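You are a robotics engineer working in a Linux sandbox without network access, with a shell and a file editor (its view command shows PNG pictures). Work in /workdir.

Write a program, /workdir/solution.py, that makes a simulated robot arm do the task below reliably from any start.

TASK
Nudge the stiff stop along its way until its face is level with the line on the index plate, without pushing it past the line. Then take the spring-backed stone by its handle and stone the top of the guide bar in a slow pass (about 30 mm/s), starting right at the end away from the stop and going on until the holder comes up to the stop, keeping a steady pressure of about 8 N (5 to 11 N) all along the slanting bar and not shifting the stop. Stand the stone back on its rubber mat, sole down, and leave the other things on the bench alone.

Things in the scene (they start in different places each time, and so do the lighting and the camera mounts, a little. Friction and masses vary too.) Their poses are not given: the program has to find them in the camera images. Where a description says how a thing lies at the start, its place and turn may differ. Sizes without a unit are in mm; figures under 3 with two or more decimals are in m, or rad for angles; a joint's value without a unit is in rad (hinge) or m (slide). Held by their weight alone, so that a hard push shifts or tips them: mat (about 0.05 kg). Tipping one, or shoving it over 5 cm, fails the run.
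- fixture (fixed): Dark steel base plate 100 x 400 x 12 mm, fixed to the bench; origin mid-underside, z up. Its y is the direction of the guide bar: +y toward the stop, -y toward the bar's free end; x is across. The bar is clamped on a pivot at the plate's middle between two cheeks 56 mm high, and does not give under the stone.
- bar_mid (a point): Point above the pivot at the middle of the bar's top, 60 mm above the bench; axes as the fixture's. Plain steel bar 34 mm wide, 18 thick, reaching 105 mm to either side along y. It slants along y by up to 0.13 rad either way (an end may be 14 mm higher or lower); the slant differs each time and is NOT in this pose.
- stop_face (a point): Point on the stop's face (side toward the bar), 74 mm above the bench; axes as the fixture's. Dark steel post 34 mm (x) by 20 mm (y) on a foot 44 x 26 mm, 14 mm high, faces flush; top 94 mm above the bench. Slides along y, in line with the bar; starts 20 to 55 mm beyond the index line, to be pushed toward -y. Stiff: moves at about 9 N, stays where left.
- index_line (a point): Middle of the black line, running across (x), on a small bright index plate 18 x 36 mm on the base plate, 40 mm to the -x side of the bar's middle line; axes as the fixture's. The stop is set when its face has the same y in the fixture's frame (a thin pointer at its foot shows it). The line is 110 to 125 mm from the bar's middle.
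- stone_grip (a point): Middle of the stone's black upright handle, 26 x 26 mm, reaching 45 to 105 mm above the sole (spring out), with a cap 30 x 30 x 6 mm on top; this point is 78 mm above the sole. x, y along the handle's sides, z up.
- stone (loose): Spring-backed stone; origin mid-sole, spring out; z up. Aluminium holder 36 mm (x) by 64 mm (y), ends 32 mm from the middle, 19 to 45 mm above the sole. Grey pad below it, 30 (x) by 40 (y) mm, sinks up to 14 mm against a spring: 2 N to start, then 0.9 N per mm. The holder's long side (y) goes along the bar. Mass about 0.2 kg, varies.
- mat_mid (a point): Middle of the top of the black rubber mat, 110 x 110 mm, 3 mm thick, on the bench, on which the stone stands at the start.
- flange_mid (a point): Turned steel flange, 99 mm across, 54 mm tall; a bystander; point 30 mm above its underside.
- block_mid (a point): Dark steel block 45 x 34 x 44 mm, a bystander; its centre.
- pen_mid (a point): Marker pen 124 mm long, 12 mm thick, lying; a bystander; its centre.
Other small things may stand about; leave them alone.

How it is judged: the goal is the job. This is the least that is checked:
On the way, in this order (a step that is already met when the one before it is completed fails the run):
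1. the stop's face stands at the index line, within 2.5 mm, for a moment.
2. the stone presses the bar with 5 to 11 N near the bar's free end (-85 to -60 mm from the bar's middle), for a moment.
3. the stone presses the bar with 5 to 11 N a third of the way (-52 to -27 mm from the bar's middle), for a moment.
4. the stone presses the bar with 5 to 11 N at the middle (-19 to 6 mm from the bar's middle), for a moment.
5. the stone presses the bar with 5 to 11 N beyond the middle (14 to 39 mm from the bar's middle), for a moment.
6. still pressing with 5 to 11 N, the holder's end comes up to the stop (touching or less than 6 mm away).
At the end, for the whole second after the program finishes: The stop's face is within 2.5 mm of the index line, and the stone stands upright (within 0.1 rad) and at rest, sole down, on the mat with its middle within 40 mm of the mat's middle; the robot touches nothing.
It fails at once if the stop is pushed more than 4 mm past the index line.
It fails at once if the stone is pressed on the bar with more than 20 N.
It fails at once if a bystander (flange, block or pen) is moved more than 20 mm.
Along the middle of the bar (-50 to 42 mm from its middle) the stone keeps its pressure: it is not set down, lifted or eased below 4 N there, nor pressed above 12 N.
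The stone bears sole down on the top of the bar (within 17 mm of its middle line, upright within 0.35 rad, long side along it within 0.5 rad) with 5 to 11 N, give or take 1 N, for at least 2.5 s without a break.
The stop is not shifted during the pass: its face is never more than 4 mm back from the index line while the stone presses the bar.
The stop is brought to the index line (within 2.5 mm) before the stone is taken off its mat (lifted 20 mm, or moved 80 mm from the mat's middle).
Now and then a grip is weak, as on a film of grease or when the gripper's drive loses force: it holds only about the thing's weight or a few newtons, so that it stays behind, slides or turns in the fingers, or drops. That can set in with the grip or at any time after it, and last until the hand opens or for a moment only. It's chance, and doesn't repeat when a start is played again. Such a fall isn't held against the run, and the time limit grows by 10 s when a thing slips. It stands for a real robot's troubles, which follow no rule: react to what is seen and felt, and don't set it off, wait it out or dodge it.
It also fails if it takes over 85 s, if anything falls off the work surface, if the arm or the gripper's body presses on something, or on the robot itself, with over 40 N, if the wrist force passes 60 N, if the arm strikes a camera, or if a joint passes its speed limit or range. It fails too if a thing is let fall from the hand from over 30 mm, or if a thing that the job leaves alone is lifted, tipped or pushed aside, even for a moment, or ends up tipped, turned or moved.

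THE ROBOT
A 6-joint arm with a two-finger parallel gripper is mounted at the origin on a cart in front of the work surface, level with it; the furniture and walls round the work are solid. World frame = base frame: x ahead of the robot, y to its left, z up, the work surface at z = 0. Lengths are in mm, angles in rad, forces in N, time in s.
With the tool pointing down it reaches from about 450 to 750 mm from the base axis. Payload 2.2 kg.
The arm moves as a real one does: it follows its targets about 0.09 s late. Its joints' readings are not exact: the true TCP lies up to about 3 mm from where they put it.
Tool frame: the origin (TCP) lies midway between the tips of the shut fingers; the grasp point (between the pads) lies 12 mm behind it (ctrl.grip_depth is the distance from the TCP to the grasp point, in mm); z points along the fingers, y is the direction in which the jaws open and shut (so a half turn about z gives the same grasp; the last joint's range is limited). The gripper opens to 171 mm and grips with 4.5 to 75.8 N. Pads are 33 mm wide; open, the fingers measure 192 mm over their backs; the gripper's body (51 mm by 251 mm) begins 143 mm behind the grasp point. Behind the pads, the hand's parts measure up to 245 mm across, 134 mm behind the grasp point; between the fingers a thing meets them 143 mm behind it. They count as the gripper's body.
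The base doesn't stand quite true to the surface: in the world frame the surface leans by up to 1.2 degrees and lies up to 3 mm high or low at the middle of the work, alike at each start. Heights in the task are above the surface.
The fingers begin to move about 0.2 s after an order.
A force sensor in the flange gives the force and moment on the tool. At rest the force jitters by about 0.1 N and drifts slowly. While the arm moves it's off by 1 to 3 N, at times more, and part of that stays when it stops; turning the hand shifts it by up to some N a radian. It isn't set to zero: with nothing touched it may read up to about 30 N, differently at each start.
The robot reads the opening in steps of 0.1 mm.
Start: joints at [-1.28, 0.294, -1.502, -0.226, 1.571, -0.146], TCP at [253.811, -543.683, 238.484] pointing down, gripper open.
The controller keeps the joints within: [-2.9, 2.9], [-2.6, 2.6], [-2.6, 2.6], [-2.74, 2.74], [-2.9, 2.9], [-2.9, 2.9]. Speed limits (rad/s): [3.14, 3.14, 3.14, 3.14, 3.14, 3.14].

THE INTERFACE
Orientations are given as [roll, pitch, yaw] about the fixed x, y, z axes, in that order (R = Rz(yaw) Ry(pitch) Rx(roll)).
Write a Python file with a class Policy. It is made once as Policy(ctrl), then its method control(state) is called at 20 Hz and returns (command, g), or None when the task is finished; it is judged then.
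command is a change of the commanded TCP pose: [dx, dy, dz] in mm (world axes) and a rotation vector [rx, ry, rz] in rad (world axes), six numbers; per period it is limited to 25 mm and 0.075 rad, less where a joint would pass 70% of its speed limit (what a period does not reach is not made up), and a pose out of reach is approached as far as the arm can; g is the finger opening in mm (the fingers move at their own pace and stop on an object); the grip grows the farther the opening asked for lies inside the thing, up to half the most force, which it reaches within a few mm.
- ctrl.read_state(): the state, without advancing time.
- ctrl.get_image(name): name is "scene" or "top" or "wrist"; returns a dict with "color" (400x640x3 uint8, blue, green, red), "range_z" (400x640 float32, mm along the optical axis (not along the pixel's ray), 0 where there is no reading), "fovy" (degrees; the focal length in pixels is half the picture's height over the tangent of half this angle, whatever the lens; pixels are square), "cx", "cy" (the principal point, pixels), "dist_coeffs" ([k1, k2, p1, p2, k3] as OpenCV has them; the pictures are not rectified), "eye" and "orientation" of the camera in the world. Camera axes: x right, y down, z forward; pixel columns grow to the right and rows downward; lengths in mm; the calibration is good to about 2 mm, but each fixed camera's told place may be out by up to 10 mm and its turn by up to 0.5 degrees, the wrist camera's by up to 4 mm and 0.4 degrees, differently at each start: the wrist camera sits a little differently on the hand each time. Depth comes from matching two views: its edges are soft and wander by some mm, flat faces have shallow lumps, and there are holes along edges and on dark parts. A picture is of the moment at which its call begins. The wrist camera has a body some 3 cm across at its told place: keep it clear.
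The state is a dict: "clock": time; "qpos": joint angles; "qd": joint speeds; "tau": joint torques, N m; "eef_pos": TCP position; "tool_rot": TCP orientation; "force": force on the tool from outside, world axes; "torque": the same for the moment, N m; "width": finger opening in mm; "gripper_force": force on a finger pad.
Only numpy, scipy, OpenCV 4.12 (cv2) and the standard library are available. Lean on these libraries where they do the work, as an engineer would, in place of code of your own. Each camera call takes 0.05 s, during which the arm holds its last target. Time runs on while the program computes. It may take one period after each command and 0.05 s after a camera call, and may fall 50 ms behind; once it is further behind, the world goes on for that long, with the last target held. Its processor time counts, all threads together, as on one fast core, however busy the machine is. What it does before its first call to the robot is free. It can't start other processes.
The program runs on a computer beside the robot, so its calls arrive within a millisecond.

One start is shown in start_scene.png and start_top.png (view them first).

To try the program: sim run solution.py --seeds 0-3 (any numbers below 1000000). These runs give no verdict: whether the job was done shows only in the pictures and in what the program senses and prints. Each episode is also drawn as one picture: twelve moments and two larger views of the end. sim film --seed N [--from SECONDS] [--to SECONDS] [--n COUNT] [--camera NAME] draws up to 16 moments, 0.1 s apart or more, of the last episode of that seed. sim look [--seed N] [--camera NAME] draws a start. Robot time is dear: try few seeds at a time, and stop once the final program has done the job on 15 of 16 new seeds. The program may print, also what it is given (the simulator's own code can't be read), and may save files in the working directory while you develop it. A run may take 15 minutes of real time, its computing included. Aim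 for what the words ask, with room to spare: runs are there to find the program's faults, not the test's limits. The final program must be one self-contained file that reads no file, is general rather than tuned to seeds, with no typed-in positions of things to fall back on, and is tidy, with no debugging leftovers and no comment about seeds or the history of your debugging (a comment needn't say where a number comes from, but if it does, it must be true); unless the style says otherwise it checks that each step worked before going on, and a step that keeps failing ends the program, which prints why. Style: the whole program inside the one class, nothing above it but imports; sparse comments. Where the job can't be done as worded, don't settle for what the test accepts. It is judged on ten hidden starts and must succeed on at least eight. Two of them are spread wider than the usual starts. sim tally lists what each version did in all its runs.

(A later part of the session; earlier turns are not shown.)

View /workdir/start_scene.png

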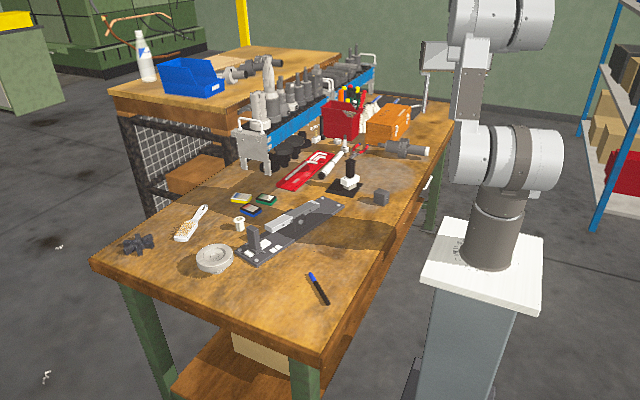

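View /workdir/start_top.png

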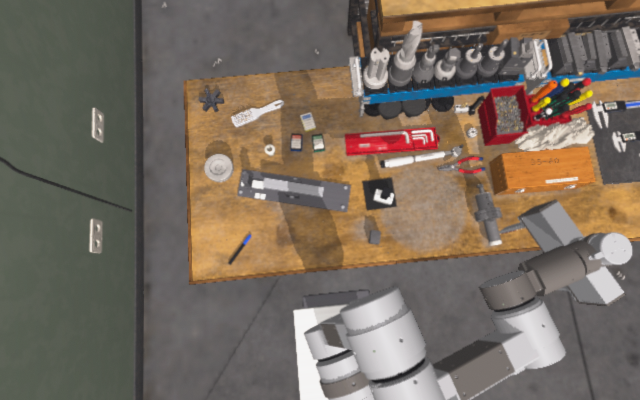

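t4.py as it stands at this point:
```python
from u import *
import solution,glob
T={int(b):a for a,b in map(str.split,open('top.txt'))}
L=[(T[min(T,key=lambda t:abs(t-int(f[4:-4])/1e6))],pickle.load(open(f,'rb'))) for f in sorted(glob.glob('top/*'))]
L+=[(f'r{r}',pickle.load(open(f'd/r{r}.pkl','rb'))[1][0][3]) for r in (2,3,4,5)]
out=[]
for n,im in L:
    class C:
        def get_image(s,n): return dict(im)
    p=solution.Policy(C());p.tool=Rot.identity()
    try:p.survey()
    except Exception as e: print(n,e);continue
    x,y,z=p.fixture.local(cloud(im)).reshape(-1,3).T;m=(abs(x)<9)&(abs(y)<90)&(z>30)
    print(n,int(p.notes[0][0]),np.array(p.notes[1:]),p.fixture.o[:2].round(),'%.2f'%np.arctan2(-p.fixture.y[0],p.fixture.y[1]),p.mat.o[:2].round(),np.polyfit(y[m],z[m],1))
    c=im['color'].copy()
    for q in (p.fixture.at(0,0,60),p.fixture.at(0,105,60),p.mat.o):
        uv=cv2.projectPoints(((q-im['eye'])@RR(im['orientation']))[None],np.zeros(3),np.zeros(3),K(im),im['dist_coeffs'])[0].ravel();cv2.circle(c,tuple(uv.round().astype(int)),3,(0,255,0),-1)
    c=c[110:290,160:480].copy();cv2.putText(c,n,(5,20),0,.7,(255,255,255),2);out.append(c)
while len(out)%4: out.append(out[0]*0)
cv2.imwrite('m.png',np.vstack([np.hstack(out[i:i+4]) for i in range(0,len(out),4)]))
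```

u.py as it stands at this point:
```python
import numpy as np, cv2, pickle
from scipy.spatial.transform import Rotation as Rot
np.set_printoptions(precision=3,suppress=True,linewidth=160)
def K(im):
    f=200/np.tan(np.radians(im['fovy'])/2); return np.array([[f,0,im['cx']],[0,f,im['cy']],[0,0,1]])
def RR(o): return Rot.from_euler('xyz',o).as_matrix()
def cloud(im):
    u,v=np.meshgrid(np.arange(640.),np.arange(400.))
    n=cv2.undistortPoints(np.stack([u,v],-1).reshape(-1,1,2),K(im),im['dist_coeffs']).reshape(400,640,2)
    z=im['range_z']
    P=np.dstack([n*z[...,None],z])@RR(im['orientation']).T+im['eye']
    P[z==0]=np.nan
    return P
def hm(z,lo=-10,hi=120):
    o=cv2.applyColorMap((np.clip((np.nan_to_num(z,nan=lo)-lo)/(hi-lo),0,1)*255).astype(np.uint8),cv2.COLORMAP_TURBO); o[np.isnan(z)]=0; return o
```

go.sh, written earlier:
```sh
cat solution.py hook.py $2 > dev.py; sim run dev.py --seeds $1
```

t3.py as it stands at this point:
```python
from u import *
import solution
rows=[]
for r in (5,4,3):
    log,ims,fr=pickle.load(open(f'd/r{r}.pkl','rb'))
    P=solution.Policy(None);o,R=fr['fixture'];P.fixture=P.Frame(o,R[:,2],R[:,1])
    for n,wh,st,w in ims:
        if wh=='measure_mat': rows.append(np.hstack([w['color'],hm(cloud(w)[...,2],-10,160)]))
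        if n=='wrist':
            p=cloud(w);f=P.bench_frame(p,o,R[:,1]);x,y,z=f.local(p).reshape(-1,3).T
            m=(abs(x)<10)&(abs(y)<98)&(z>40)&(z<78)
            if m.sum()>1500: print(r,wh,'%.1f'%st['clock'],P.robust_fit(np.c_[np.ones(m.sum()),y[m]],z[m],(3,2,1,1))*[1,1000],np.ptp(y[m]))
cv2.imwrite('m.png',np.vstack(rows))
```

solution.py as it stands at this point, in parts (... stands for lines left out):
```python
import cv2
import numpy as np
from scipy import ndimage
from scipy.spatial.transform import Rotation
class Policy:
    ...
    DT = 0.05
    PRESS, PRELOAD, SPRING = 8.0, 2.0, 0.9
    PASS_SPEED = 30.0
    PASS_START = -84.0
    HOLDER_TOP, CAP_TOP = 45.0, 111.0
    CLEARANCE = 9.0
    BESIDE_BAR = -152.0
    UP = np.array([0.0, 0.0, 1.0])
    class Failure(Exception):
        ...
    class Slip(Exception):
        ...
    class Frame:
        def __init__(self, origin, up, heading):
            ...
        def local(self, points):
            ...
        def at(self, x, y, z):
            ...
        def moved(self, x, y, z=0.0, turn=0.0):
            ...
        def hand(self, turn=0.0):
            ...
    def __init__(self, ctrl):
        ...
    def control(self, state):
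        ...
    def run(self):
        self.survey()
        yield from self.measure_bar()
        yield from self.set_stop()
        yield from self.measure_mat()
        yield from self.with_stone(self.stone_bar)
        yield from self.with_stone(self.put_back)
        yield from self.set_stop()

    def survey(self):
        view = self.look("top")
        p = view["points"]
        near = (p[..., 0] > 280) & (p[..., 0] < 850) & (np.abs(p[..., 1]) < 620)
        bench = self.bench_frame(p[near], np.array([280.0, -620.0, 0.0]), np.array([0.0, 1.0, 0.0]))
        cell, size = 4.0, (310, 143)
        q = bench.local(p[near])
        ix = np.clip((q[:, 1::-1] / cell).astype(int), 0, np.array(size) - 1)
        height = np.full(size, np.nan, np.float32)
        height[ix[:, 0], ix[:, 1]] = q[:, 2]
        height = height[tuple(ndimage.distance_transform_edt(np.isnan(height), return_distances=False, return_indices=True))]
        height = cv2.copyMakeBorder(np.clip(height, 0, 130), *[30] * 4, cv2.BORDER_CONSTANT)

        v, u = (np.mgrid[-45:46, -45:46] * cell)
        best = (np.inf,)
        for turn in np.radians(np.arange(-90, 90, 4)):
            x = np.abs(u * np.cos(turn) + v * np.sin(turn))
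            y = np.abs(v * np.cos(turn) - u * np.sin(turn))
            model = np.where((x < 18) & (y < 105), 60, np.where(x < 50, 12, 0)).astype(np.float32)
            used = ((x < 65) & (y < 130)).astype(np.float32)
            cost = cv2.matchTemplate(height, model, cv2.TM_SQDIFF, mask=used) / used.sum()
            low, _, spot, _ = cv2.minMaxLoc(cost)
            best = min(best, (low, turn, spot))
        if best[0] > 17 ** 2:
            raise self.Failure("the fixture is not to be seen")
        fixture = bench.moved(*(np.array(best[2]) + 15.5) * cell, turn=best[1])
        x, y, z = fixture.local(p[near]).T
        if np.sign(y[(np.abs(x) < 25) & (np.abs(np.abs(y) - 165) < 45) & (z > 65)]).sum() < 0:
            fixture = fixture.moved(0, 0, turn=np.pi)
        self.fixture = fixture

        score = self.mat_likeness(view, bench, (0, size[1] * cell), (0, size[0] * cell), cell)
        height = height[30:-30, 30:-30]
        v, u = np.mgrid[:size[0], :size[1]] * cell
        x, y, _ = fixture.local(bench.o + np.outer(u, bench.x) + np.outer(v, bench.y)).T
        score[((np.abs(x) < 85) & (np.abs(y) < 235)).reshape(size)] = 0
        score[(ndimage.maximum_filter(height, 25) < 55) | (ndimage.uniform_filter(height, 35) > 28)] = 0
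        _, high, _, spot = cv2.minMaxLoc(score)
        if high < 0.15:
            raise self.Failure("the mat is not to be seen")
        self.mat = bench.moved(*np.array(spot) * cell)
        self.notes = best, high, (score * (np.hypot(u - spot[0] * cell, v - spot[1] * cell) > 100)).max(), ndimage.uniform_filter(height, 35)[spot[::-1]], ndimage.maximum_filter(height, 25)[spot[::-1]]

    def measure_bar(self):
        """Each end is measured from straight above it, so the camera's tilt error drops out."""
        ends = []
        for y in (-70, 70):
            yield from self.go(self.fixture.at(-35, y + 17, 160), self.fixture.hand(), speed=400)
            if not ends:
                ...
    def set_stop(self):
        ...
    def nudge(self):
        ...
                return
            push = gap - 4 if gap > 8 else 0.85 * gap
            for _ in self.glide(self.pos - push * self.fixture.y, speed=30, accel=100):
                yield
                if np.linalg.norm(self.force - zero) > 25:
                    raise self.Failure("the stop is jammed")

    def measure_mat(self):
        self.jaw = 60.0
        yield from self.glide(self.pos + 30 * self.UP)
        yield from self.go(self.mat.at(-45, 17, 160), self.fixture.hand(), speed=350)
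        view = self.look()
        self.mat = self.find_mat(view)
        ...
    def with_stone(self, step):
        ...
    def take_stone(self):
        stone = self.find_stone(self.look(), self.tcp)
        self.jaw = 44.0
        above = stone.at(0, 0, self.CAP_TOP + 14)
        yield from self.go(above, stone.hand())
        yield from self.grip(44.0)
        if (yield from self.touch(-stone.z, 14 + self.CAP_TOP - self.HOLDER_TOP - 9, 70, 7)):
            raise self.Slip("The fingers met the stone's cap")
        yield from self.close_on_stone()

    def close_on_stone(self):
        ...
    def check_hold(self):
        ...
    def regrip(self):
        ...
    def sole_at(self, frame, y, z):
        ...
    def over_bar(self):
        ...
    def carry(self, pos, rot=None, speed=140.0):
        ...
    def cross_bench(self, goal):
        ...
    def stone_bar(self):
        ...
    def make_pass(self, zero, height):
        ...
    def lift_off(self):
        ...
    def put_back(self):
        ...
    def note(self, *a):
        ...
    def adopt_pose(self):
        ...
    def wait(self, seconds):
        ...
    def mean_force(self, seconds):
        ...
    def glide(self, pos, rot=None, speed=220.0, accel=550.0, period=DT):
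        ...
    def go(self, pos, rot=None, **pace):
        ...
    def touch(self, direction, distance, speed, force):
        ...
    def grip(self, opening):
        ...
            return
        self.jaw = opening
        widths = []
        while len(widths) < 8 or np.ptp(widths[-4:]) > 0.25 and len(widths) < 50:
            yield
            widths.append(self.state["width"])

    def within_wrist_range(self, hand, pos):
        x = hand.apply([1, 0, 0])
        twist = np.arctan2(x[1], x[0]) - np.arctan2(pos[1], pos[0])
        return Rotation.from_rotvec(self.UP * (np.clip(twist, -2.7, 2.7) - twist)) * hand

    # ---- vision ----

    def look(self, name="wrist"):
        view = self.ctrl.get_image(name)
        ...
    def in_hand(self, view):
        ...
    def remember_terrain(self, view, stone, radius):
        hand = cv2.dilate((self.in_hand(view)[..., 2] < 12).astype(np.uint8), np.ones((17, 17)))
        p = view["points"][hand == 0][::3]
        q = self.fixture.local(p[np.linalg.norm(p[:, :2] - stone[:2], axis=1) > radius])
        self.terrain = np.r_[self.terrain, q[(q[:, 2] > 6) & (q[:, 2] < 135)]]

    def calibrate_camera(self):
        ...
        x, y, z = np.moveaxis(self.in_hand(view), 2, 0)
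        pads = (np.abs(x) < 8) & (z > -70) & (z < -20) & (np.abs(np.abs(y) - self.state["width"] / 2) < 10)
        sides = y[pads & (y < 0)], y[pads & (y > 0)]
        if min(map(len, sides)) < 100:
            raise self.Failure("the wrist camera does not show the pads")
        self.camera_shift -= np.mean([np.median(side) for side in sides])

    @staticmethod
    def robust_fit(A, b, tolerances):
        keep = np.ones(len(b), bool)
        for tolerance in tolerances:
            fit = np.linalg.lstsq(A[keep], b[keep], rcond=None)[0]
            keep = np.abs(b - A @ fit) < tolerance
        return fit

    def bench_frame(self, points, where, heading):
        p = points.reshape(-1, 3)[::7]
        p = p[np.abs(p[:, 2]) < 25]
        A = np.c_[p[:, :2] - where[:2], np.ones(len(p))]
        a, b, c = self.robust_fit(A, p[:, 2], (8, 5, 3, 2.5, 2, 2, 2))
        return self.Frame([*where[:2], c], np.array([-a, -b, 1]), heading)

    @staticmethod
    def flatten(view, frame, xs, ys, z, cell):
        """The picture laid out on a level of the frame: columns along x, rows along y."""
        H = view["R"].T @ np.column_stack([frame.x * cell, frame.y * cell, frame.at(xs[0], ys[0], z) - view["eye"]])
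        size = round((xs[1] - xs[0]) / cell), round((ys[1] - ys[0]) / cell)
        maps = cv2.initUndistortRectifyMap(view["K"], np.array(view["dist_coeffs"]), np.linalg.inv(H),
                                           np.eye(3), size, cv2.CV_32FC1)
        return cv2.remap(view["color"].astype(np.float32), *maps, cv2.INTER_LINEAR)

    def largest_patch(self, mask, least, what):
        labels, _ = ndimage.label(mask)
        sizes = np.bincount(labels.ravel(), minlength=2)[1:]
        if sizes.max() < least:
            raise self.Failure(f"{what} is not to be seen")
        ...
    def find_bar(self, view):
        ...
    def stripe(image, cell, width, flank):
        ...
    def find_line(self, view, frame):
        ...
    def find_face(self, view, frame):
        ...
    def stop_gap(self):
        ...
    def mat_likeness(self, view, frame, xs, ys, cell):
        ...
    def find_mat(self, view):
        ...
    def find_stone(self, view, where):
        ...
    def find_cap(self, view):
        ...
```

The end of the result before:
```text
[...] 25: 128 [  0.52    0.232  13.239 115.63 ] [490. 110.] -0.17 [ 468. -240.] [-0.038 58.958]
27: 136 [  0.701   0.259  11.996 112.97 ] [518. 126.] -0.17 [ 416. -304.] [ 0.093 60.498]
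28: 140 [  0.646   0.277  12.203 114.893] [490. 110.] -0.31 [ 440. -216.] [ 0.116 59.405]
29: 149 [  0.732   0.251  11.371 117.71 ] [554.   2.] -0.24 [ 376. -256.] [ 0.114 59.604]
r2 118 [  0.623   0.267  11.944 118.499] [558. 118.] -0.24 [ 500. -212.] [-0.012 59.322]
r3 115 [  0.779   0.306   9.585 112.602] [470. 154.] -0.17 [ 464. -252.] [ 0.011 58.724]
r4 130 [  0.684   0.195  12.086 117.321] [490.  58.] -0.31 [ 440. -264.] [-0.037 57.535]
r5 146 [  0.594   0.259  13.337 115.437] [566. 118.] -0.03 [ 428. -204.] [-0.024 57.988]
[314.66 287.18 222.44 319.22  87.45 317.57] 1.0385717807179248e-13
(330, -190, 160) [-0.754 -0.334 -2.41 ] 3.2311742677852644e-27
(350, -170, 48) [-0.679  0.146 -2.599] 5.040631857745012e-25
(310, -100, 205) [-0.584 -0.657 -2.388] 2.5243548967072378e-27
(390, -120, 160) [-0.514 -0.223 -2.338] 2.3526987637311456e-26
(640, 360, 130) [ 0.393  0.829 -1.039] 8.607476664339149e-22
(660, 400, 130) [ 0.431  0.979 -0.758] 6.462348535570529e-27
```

```bash
cd /workdir; python3 - <<'E'
s=open('solution.py').read()
def rep(a,b):
    global s
    assert s.count(a)==1,(a,s.count(a)); s=s.replace(a,b)
rep('''        score[(ndimage.maximum_filter(height, 25) < 55) | (ndimage.uniform_filter(height, 35) > 28)] = 0
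''','''        score *= np.clip((ndimage.maximum_filter(height, 25) - 50) / 50, 0, 1) * (ndimage.uniform_filter(height, 35) < 22)
''')
rep('''        above = stone.at(0, 0, self.CAP_TOP + 14)
        yield from self.go(above, stone.hand())
''','''        if abs(self.twist(stone.hand(), stone.o)) > 2.4:
            stone = stone.moved(0, 0, turn=np.pi)
        yield from self.go(stone.at(0, 0, self.CAP_TOP + 14), stone.hand())
''')
rep('''    def within_wrist_range(self, hand, pos):
        x = hand.apply([1, 0, 0])
        twist = np.arctan2(x[1], x[0]) - np.arctan2(pos[1], pos[0])
''','''    @staticmethod
    def twist(hand, pos):
        """About how far the last joint is turned from the middle of its range."""
        x = hand.apply([1, 0, 0])
        return np.arctan2(x[1], x[0]) - np.arctan2(pos[1], pos[0])

    def within_wrist_range(self, hand, pos):
        twist = self.twist(hand, pos)
''')
open('solution.py','w').write(s)
E
python3 t4.py | awk '{print $1,$4,$5}' | tr '\n' '|'; echo; sh go.sh 9,26,19,20 | grep -v "^       line"
```

```text
6: 0.536 0.214|9: 0.691 0.25|8: 0.742 0.169|7: 0.751 0.264|10: 0.545 0.229|13: 0.554 0.185|13: 0.75 0.103|12: 0.701 0.229|14: 0.709 0.255|16: 0.701 0.206|15: 0.542 0.226|17: 0.517 0.102|18: 0.624 0.251|19: 0.703 0.248|20: 0.362 0.216|21: 0.63 0.24|22: 0.688 0.172|23: 0.678 0.198|24: 0.568 0.188|26: 0.55 0.124|25: 0.52 0.121|27: 0.701 0.259|28: 0.646 0.23|29: 0.732 0.251|r2 0.623 0.267|r3 0.779 0.188|r4 0.684 0.127|r5 0.594 0.259|
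seed 9: ran (59.35 s, 0.7 s of it while the program computed)
  peaks (forces smoothed over 0.04 s; joint_speed as a share of its limit): {'wrist_N': 12.66, 'joint_speed': 0.52}
  printed:
    bar ((144.10354614257812, np.float64(0.03490658503988659), (65, 158)), 0.6914037466049194, np.float32(0.25046197), np.float32(10.494198), np.float32(117.80982)) [588.92  74.29   7.74] [-0.03  1.    0.  ] 59.629459546448686 -0.1282274241267793 -0.12701351820566772 113.8 144.2587916164411 -2.2808707062488693
    gap 32.07185464973361
      nudge 32.06615114403506 [ -3.31 182.32  74.15] [ -3.   178.36  74.  ] [ 1.03  0.97 -0.89]
      nudge 5.057327760531081 [ -3.43 155.26  74.18] [ -3.   150.29  74.  ] [ 1.16  1.85 -1.96]
      nudge 0.875890451355076 [ -3.46 151.03  74.18] [ -3.   145.99  74.  ] [ 0.89  2.29 -1.73]
      nudge -0.12724030401668074 [ -3.45 150.27  74.17] [ -3.   145.25  74.  ] [ 0.65  2.45 -1.45]
    gap 0.177288523607956
    mat 0.5965640544891357 (22, 21)
    stone size (33.01231384277344, 60.265586853027344) 1541 110.51427204461831 44.98376147318011 0.7877687762417823
    stone size (32.7032585144043, 62.568870544433594) 1574 110.51678104518237 44.85843332158121 0.7684580620195632
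    grip [  0.93   0.   -67.15] 28.798000000000002 38.324081847376306
      ends px 208
    level 59.50240160855025
    press 6.904048381732895 [ -0.39 -83.78  38.34]
    press 8.48413715066778 [ -0.7  -83.7   36.89]
    end 0.013972120053125536 -0.08881991274806325 press [7.11 7.35 7.97 8.5  8.8 ] drag [0.38 0.37 0.37 0.57 0.64 0.77]
    at stop [-0.96 -4.15  8.13] 0.04842148770846677
    level 77.9892527066381
    stone size (34.25838851928711, 61.81523895263672) 1454 110.53251032139838 44.74650092464876 0.0022880101177576427
    put 0.11590240104425496 1.1201086259356163 -0.04011269408061799
    gap 0.17300695810322964
    hold: min px [1687. 1051.] max dev [0.66 0.92]
    saved 9 t 58.0
seed 26: ran (55.8 s, 0.8 s of it while the program computed)
  peaks (forces smoothed over 0.04 s; joint_speed as a share of its limit): {'wrist_N': 13.78, 'joint_speed': 0.54}
  printed:
    bar ((132.12062072753906, np.float64(-0.03490658503988659), (36, 139)), 0.5495480298995972, np.float32(0.12400669), np.float32(13.796237), np.float32(117.09404)) [491.71  -9.23   5.41] [0.01 1.   0.01] 59.88913112289567 0.12178702434765223 0.11864552997765099 114.0 154.5144648088807 0.5035090114921772
    gap 42.10789807757831
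      nudge 42.01798751707088 [ -3.09 192.35  74.26] [ -3.   188.61  74.  ] [ 1.07  1.21 -0.73]
      nudge 5.426506143489931 [ -2.97 155.36  74.36] [ -3.  150.6  74. ] [ 1.36  2.6  -0.58]
      nudge 0.8544010280354826 [ -2.95 150.74  74.36] [ -3.   145.98  74.  ] [ 1.65  2.63 -1.07]
      nudge 0.05237645707629213 [ -2.96 150.05  74.35] [ -3.   145.26  74.  ] [ 1.51  2.09 -1.24]
    gap 0.15966825336553825
    mat 0.7956560850143433 (30, 22)
    stone size (32.81983947753906, 61.69468688964844) 1710 110.51473269337549 44.89152834926425 0.5954641776140871
    stone size (31.909238815307617, 61.437400817871094) 1662 110.53160793608998 45.004883235432224 0.5935608163830075
    grip [  0.53   0.   -67.17] 28.798000000000002 37.90326033379415
      ends px 305
    level 33.39898617010505
    press 6.766032414941645 [ -0.03 -83.95  39.11]
    press 8.4813914636761 [ -0.08 -83.93  37.67]
    end -0.4233025238472692 -0.4206209195537688 press [6.83 7.09 7.68 8.23 8.62] drag [0.91 0.92 0.91 1.   1.2  1.39]
    at stop [-0.86 -3.96  7.57] -0.3663307131321005
    level 27.80405786152977
    stone size (62.40965270996094, 33.71522903442383) 1421 110.52991879189643 44.74082757847469 3.1188507226191162
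    put -1.0932756173064668 1.6375384984538255 0.40677292756623157
    gap -0.10970284748304948
    hold: min px [1416. 1186.] max dev [0.66 0.8 ]
    saved 7 t 54.45
seed 19: ran (59.23 s, 0.98 s of it while the program computed)
  peaks (forces smoothed over 0.04 s; joint_speed as a share of its limit): {'wrist_N': 13.87, 'joint_speed': 0.51}
  printed:
    bar ((127.81743621826172, np.float64(-0.24434609527920614), (27, 139)), 0.7030752301216125, np.float32(0.24811977), np.float32(12.184896), np.float32(116.323364)) [440.22 -11.06   4.04] [0.27 0.96 0.01] 59.996069554308484 -0.02278189021199203 -0.02331066777121517 123.4 151.0571539296315 1.6503086753111376
    gap 28.991990584272457
      nudge 29.281777407302954 [ -3.29 189.01  74.69] [ -3.   185.76  74.  ] [ 1.52  1.75 -1.39]
      nudge 4.627259183291088 [ -3.32 164.16  74.76] [ -3.   160.48  74.  ] [ 1.67  2.33 -2.17]
      nudge 0.7187773613348156 [ -3.33 160.23  74.72] [ -3.   156.54  74.  ] [ 2.05  2.07 -2.83]
      nudge -0.04918101553826659 [ -3.31 159.64  74.75] [ -3.   155.93  74.  ] [ 2.07  2.52 -2.35]
    gap -0.012667512190930097
    mat 0.7161539793014526 (23, 17)
    stone size (61.12628173828125, 34.760643005371094) 1620 110.53122877070197 44.70894134045937 2.456054575533855
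    stone size (59.93108367919922, 34.357566833496094) 1575 110.52296981892466 44.709388206810935 2.4207557068654
    grip [  0.63   0.   -65.87] 28.919 37.77322190846462
      ends px 221
    level 55.01516254917968
    press 6.297680772682558 [  0.05 -83.84  40.61]
    press 8.630593922739374 [ -0.25 -83.74  38.45]
    press 8.44016488288969 [ -0.42 -83.71  38.63]
    end -0.20700543286095296 -0.19268782389062772 press [6.7  7.26 7.79 8.39 8.64] drag [0.36 0.37 0.38 0.39 0.53 0.68]
    at stop [-0.77 -3.9   8.71] -0.15818477002331122
    level 56.447972601596874
    stone size (60.09394073486328, 34.24126434326172) 1317 110.52966508253806 44.96105002161371 3.125483591630067
    put 0.3916514583988106 0.8318422673486932 -0.09600779550736425
    gap -0.11000434258181713
    hold: min px [1321.  990.] max dev [0.65 1.  ]
    saved 8 t 57.8833
seed 20: ran (61.22 s, 0.67 s of it while the program computed)
  peaks (forces smoothed over 0.04 s; joint_speed as a share of its limit): {'wrist_N': 14.02, 'joint_speed': 0.52}
  printed:
    bar ((124.36202239990234, np.float64(-0.10471975511965978), (29, 171)), 0.3622607886791229, np.float32(0.21574247), np.float32(12.944751), np.float32(116.590645)) [461.41 137.8    5.54] [0.08 1.   0.01] 60.09403315355916 -0.050614914272043184 -0.052988477207249335 116.0 161.07786737667476 -0.5573290450794346
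    gap 46.81902964200434
      nudge 46.98399711711386 [ -3.42 198.85  74.65] [ -3.   195.78  74.  ] [ 1.07  1.57 -1.26]
      nudge 4.401998336197082 [ -3.53 156.2   74.71] [ -3.   152.79  74.  ] [ 1.28  1.82 -2.39]
      nudge 0.6571605699613059 [ -3.55 152.51  74.74] [ -3.   149.05  74.  ] [ 1.03  1.77 -2.55]
      nudge 0.13467446222593082 [ -3.59 151.96  74.68] [ -3.   148.49  74.  ] [ 1.53  1.72 -2.33]
    gap -0.00946524065183496
    mat 0.6194589734077454 (26, 28)
    stone size (63.04813766479492, 33.30852508544922) 1572 110.52056501878258 45.02211761408989 2.8626506310118582
    stone size (62.241905212402344, 34.19651412963867) 1594 110.51915276431072 44.94744018013058 2.8876558494349394
    grip [  1.38   0.   -67.23] 28.798000000000002 38.17556551330064
      ends px 214
    level 58.12901182737137
    press 6.618582137658533 [ -0.76 -83.71  39.59]
    press 7.956942411309511 [ -0.97 -83.76  37.87]
    end -0.39346891499825176 -0.02538953964030405 press [7.13 7.44 8.   8.6  9.04] drag [0.47 0.47 0.46 0.48 0.72 0.91]
    at stop [-1.01 -3.36  8.41] -0.3498858065661352
    level 62.6271272489906
    stone size (63.819007873535156, 33.73213195800781) 1365 110.55698477127893 44.89152341911693 3.1107921303185906
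    put -1.2173247555474906 0.6507404195580146 0.6485523580638238
    gap -0.09739798135564115
    hold: min px [1463. 1044.] max dev [0.65 0.89]
    saved 6 t 59.8667
seed 9 drawn, picture: /workdir/pics/film_34_9.png
seed 19 drawn, picture: /workdir/pics/film_34_19.png
seed 20 drawn, picture: /workdir/pics/film_34_20.png
seed 26 drawn, picture: /workdir/pics/film_34_26.png
4 run
```

```bash
cd /workdir; python3 - <<'E'
s=open('solution.py').read()
def rep(a,b):
    global s
    assert s.count(a)==1,(a,s.count(a)); s=s.replace(a,b)
rep('''        hand = cv2.dilate((self.in_hand(view)[..., 2] < 12).astype(np.uint8), np.ones((17, 17)))
        p = view["points"][hand == 0][::3]
''','''        p = view["points"][cv2.morphologyEx(view["range_z"], cv2.MORPH_GRADIENT, np.ones((3, 3))) < 4][::3]
''')
open('solution.py','w').write(s)
E
cat > t5.py <<'E'
from u import *
import solution
for r in (6,7,8,9):
    log,ims,fr=pickle.load(open(f'd/r{r}.pkl','rb'))
    P=solution.Policy(None);o,R=fr['fixture'];P.fixture=P.Frame(o,R[:,2],R[:,1]);m=fr['mat'][0]
    for n,wh,st,w in ims:
        w=dict(w,points=cloud(w))
        if wh=='measure_bar':P.remember_terrain(w,m,100)
        if wh=='measure_mat':P.remember_terrain(w,P.find_stone(w,m).o,55)
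    a=P.fixture.local(m)[:2];way=np.array([0,-152])-a;T=P.terrain
    off=np.linalg.norm(T[:,:2]-a-np.outer(np.clip((T[:,:2]-a)@way/(way@way),0,1),way),axis=1)
    t=T[off<42];print(r,len(T),t[np.argsort(t[:,2])[[-1,-5,-20,-100]]])
E
python3 t5.py
cat > inj.py <<'E'

Logged = Policy
class Policy(Logged):
    def __init__(s, ctrl):
        super().__init__(ctrl); s.on=None
        for i,c in enumerate(open('cases.txt').read().split()):
            try: os.mkdir(f'claim/{i}')
            except FileExistsError: continue
            s.case=c; break
        print('CASE',s.case)
    def due(s):
        t=s.stack(); 
        if s.hold is None: return False
        x,y,z=s.bar.local(s.tcp); c=s.case[0]
        return {'A':True,'B':t.startswith('with_stone/stone_bar/cross') and y>-215,
          'C':t.startswith('with_stone/stone_bar/carry') and z>50,'G':t.startswith('with_stone/stone_bar/carry') and y>-140,
          'D':'make_pass' in t and y>-20,'E':'put_back' in t and y<20,'F':'put_back' in t and y<-105,'H':'put_back/cross' in t,
          'I':'put_back/cross' in t and y<-190}[c]
    def control(s, st):
        r=super().control(st)
        if r is None: return r
        if s.on is None and s.due(): s.on=st['clock']; print('inject',s.on,s.bar.local(s.tcp))
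        if s.on and s.on>0:
            if s.jaw>33 or (s.case.endswith('m') and st['clock']>s.on+0.15): s.on=-1
            else: return r[0],30.3
        return r
E
cat > goi.sh <<'E'
rm -rf claim; mkdir claim; echo $2 > cases.txt; sh go.sh $1 inj.py | grep -vE "^       line|nudge|^    bar|stone size|ends px|^    mat"
E
```

```text
Traceback (most recent call last):
  File "/workdir/t5.py", line 9, in <module>
    if wh=='measure_mat':P.remember_terrain(w,P.find_stone(w,m).o,55)
                                              ~~~~~~~~~~~~^^^^^
  File "/workdir/solution.py", line 591, in find_stone
    tall = (np.hypot(q[..., 0], q[..., 1]) < 160) & (q[..., 2] > 104) & (q[..., 2] < frame.local(self.tcp)[2] - 12)
                                                                                                 ^^^^^^^^
AttributeError: 'Policy' object has no attribute 'tcp'
```

```bash
cd /workdir; sed -i "s/        w=dict(w,points=cloud(w))/        w=dict(w,points=cloud(w));P.tcp=st['eef_pos']/" t5.py; python3 t5.py | grep -v "stone size"; wc -l solution.py
```

```text
6 31225 [[ -35.621 -182.524   17.915]
 [ -34.561 -187.997   17.704]
 [  38.513 -187.475   16.699]
 [  31.452 -179.499   15.2  ]]
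7 35411 [[  34.997 -183.66    18.478]
 [  33.297 -186.073   18.086]
 [  39.387 -178.217   17.372]
 [ -32.276 -177.413   16.054]]
8 35679 [[  56.55  -255.484   46.369]
 [  52.835 -246.121   45.719]
 [  35.036 -262.747   45.234]
 [  23.586 -248.355   44.456]]
9 33374 [[ -40.464 -185.175   17.352]
 [ -38.335 -185.546   16.674]
 [ -36.581 -186.824   15.864]
 [ -23.554 -186.138   14.041]]
616 solution.py
```

```bash
cd /workdir; sh goi.sh 6,8,12,18 "A B G F"
```

```text
seed 6: stopped at 72.47 s: the program stopped with an error, or used up its computing time (72.47 s, 0.82 s of it while the program computed)
  peaks (forces smoothed over 0.04 s; joint_speed as a share of its limit): {'wrist_N': 44.18, 'joint_speed': 0.53}
  printed:
    Traceback (most recent call last):
      File "/workdir/dev.py", line 672, in control
        r=super().control(st)
      File "/workdir/dev.py", line 650, in control
        fr['notes']=s.notes2; a=np.array(s.notes2).reshape(-1,2,3); print('hold: min px',a[...,1].min(0,initial=1e4),'max dev',a[...,2].max(0,initial=0))
                                ~~~~~~~~~~~~~~~~~~~~~~~~~~^^^^^^^^
    ValueError: cannot reshape array of size 927 into shape (2,3)
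    CASE F
    gap 34.02000874368382
    gap 0.012763348939557773
    grip [  1.52   0.   -68.72] 28.919 38.74663618888462
    level 54.73343415906449
    press 6.591334266397837 [ -1.16 -83.57  38.37]
    press 7.872126162298188 [ -1.4  -83.68  36.58]
    end -0.17711087889728105 -0.2780747299898076 press [6.99 7.34 7.89 8.43 8.87] drag [0.08 0.09 0.07 0.12 0.33 0.5 ]
    at stop [-0.36 -4.38  8.31] -0.05806248723662577
    inject 47.5167 [  -0.71 -107.08   51.82]
    The stone slipped at 47.8 s; gripping it again
    regrip cap [ 2.93  0.   -5.43]
    grip [ -4.44   0.   -49.32] 18.876 40.843232720749256
    grip [  2.24   0.   -68.82] 28.798000000000002 38.64541573711904
    level 52.48329121996577
    put -1.8979663461742722 0.4788122094669826 0.4996989908208088
    gap -0.11603553940547329
seed 8: stopped at 62.59 s: the program stopped with an error, or used up its computing time (62.59 s, 0.94 s of it while the program computed)
  peaks (forces smoothed over 0.04 s; joint_speed as a share of its limit): {'wrist_N': 13.59, 'joint_speed': 0.55}
  printed:
    Traceback (most recent call last):
      File "/workdir/dev.py", line 672, in control
        r=super().control(st)
      File "/workdir/dev.py", line 650, in control
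        fr['notes']=s.notes2; a=np.array(s.notes2).reshape(-1,2,3); print('hold: min px',a[...,1].min(0,initial=1e4),'max dev',a[...,2].max(0,initial=0))
                                ~~~~~~~~~~~~~~~~~~~~~~~~~~^^^^^^^^
    ValueError: cannot reshape array of size 897 into shape (2,3)
    CASE G
    gap 44.253954773513414
    gap 0.12013265265144923
    grip [  1.44   0.   -66.59] 28.798000000000002 37.88604272645131
    level 51.81645340109852
    inject 32.1417 [  -1.37 -133.79   53.5 ]
    The stone slipped at 32.4 s; gripping it again
    regrip cap [  1.19   0.   -66.59]
    grip [  1.02   0.   -66.58] 28.798000000000002 38.618145352284046
    press 6.490156021666633 [ -0.32 -83.74  40.29]
    press 8.35502299487224 [ -0.69 -83.78  38.33]
    end 0.5549259470429604 -0.06995057989498277 press [6.89 7.43 7.96 8.54 9.08] drag [0.18 0.19 0.18 0.18 0.34 0.52]
    at stop [-0.03 -3.19  8.21] 0.5855700411125184
    level 53.2504016799354
    put -0.3575382413476402 -0.06146361195548166 0.4404617837601248
    gap 0.08983127893036169
seed 12: stopped at 60.23 s: the program stopped with an error, or used up its computing time (60.23 s, 0.68 s of it while the program computed)
  peaks (forces smoothed over 0.04 s; joint_speed as a share of its limit): {'wrist_N': 13.66, 'joint_speed': 0.56}
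  printed:
    Traceback (most recent call last):
      File "/workdir/dev.py", line 672, in control
        r=super().control(st)
      File "/workdir/dev.py", line 650, in control
        fr['notes']=s.notes2; a=np.array(s.notes2).reshape(-1,2,3); print('hold: min px',a[...,1].min(0,initial=1e4),'max dev',a[...,2].max(0,initial=0))
                                ~~~~~~~~~~~~~~~~~~~~~~~~~~^^^^^^^^
    ValueError: cannot reshape array of size 801 into shape (2,3)
    CASE B
    gap 37.101514727242005
    gap 0.09731437547112876
    grip [  0.77   0.   -67.98] 28.798000000000002 38.587615577853285
    level 27.496898790279243
    inject 28.075 [  -7.38 -205.29  -11.34]
    The stone slipped at 28.4 s; gripping it again
    regrip cap [  1.53   0.   -68.01]
    grip [  1.6    0.   -68.09] 28.798000000000002 38.40581418480724
    level 26.742310184308526
    press 6.896200280752135 [ -0.98 -83.85  38.36]
    press 8.457685706517609 [ -1.21 -83.81  37.05]
    end -0.09752345083157365 -0.48840458304450746 press [6.74 6.99 7.66 8.41 8.77] drag [0.71 0.71 0.71 0.72 0.87 1.07]
    at stop [-0.88 -4.46  7.74] -0.04723669640567607
    level 79.51444096118418
    put -1.9536381555044078 1.4535683723206723 0.7181626391493491
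    gap 0.1861990754258045
seed 18: stopped at 62.28 s: the program stopped with an error, or used up its computing time (62.28 s, 0.53 s of it while the program computed)
  peaks (forces smoothed over 0.04 s; joint_speed as a share of its limit): {'wrist_N': 14.16, 'joint_speed': 0.51}
  printed:
    Traceback (most recent call last):
      File "/workdir/dev.py", line 672, in control
        r=super().control(st)
      File "/workdir/dev.py", line 650, in control
        fr['notes']=s.notes2; a=np.array(s.notes2).reshape(-1,2,3); print('hold: min px',a[...,1].min(0,initial=1e4),'max dev',a[...,2].max(0,initial=0))
                                ~~~~~~~~~~~~~~~~~~~~~~~~~~^^^^^^^^
    ValueError: cannot reshape array of size 861 into shape (2,3)
    CASE A
    gap 35.4603021098783
    gap -0.2878624484139749
    grip [  0.86   0.   -69.12] 28.798000000000002 38.27035043039359
    level 26.351494894899602
    inject 26.075 [ -42.67 -459.52   30.79]
    The stone slipped at 26.5 s; gripping it again
    regrip cap [  0.01   0.   -69.1 ]
    grip [  0.23   0.   -69.06] 28.798000000000002 38.770398586384545
    level 26.351494894899602
    press 6.561832081854393 [  0.28 -83.64  36.39]
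    press 8.661150731025712 [ -0.08 -83.71  34.55]
    press 8.417932730603725 [ -0.1  -83.74  34.62]
    end 0.07966268896454665 -0.2393614636795917 press [6.64 7.3  7.85 8.35 8.7 ] drag [0.76 0.76 0.75 0.83 0.97 1.1 ]
    at stop [-1.21 -3.8   8.33] 0.1402728813565659
    level 26.351494894899602
    put -1.5700252157632852 0.31270771316439194 0.027377337085686678
    gap -0.211743426452216
seed 6 drawn, picture: /workdir/pics/film_38_6.png
seed 8 drawn, picture: /workdir/pics/film_38_8.png
seed 12 drawn, picture: /workdir/pics/film_38_12.png
seed 18 drawn, picture: /workdir/pics/film_38_18.png
4 run
```

```bash
cd /workdir; sed -i "s/a=np.array(s.notes2).reshape(-1,2,3); print('hold: min px',a\[...,1\].min(0,initial=1e4),'max dev',a\[...,2\].max(0,initial=0))/pass/" hook.py; sim film --seed 6 --from 47.5 --to 57 --n 16 --camera wrist;  sim film --seed 6 --from 47.5 --to 57 --n 16 --camera scene
```

```text
picture: /workdir/pics/part_0_6.png
picture: /workdir/pics/part_1_6.png
```

View /workdir/pics/part_0_6.png

View /workdir/pics/part_1_6.png

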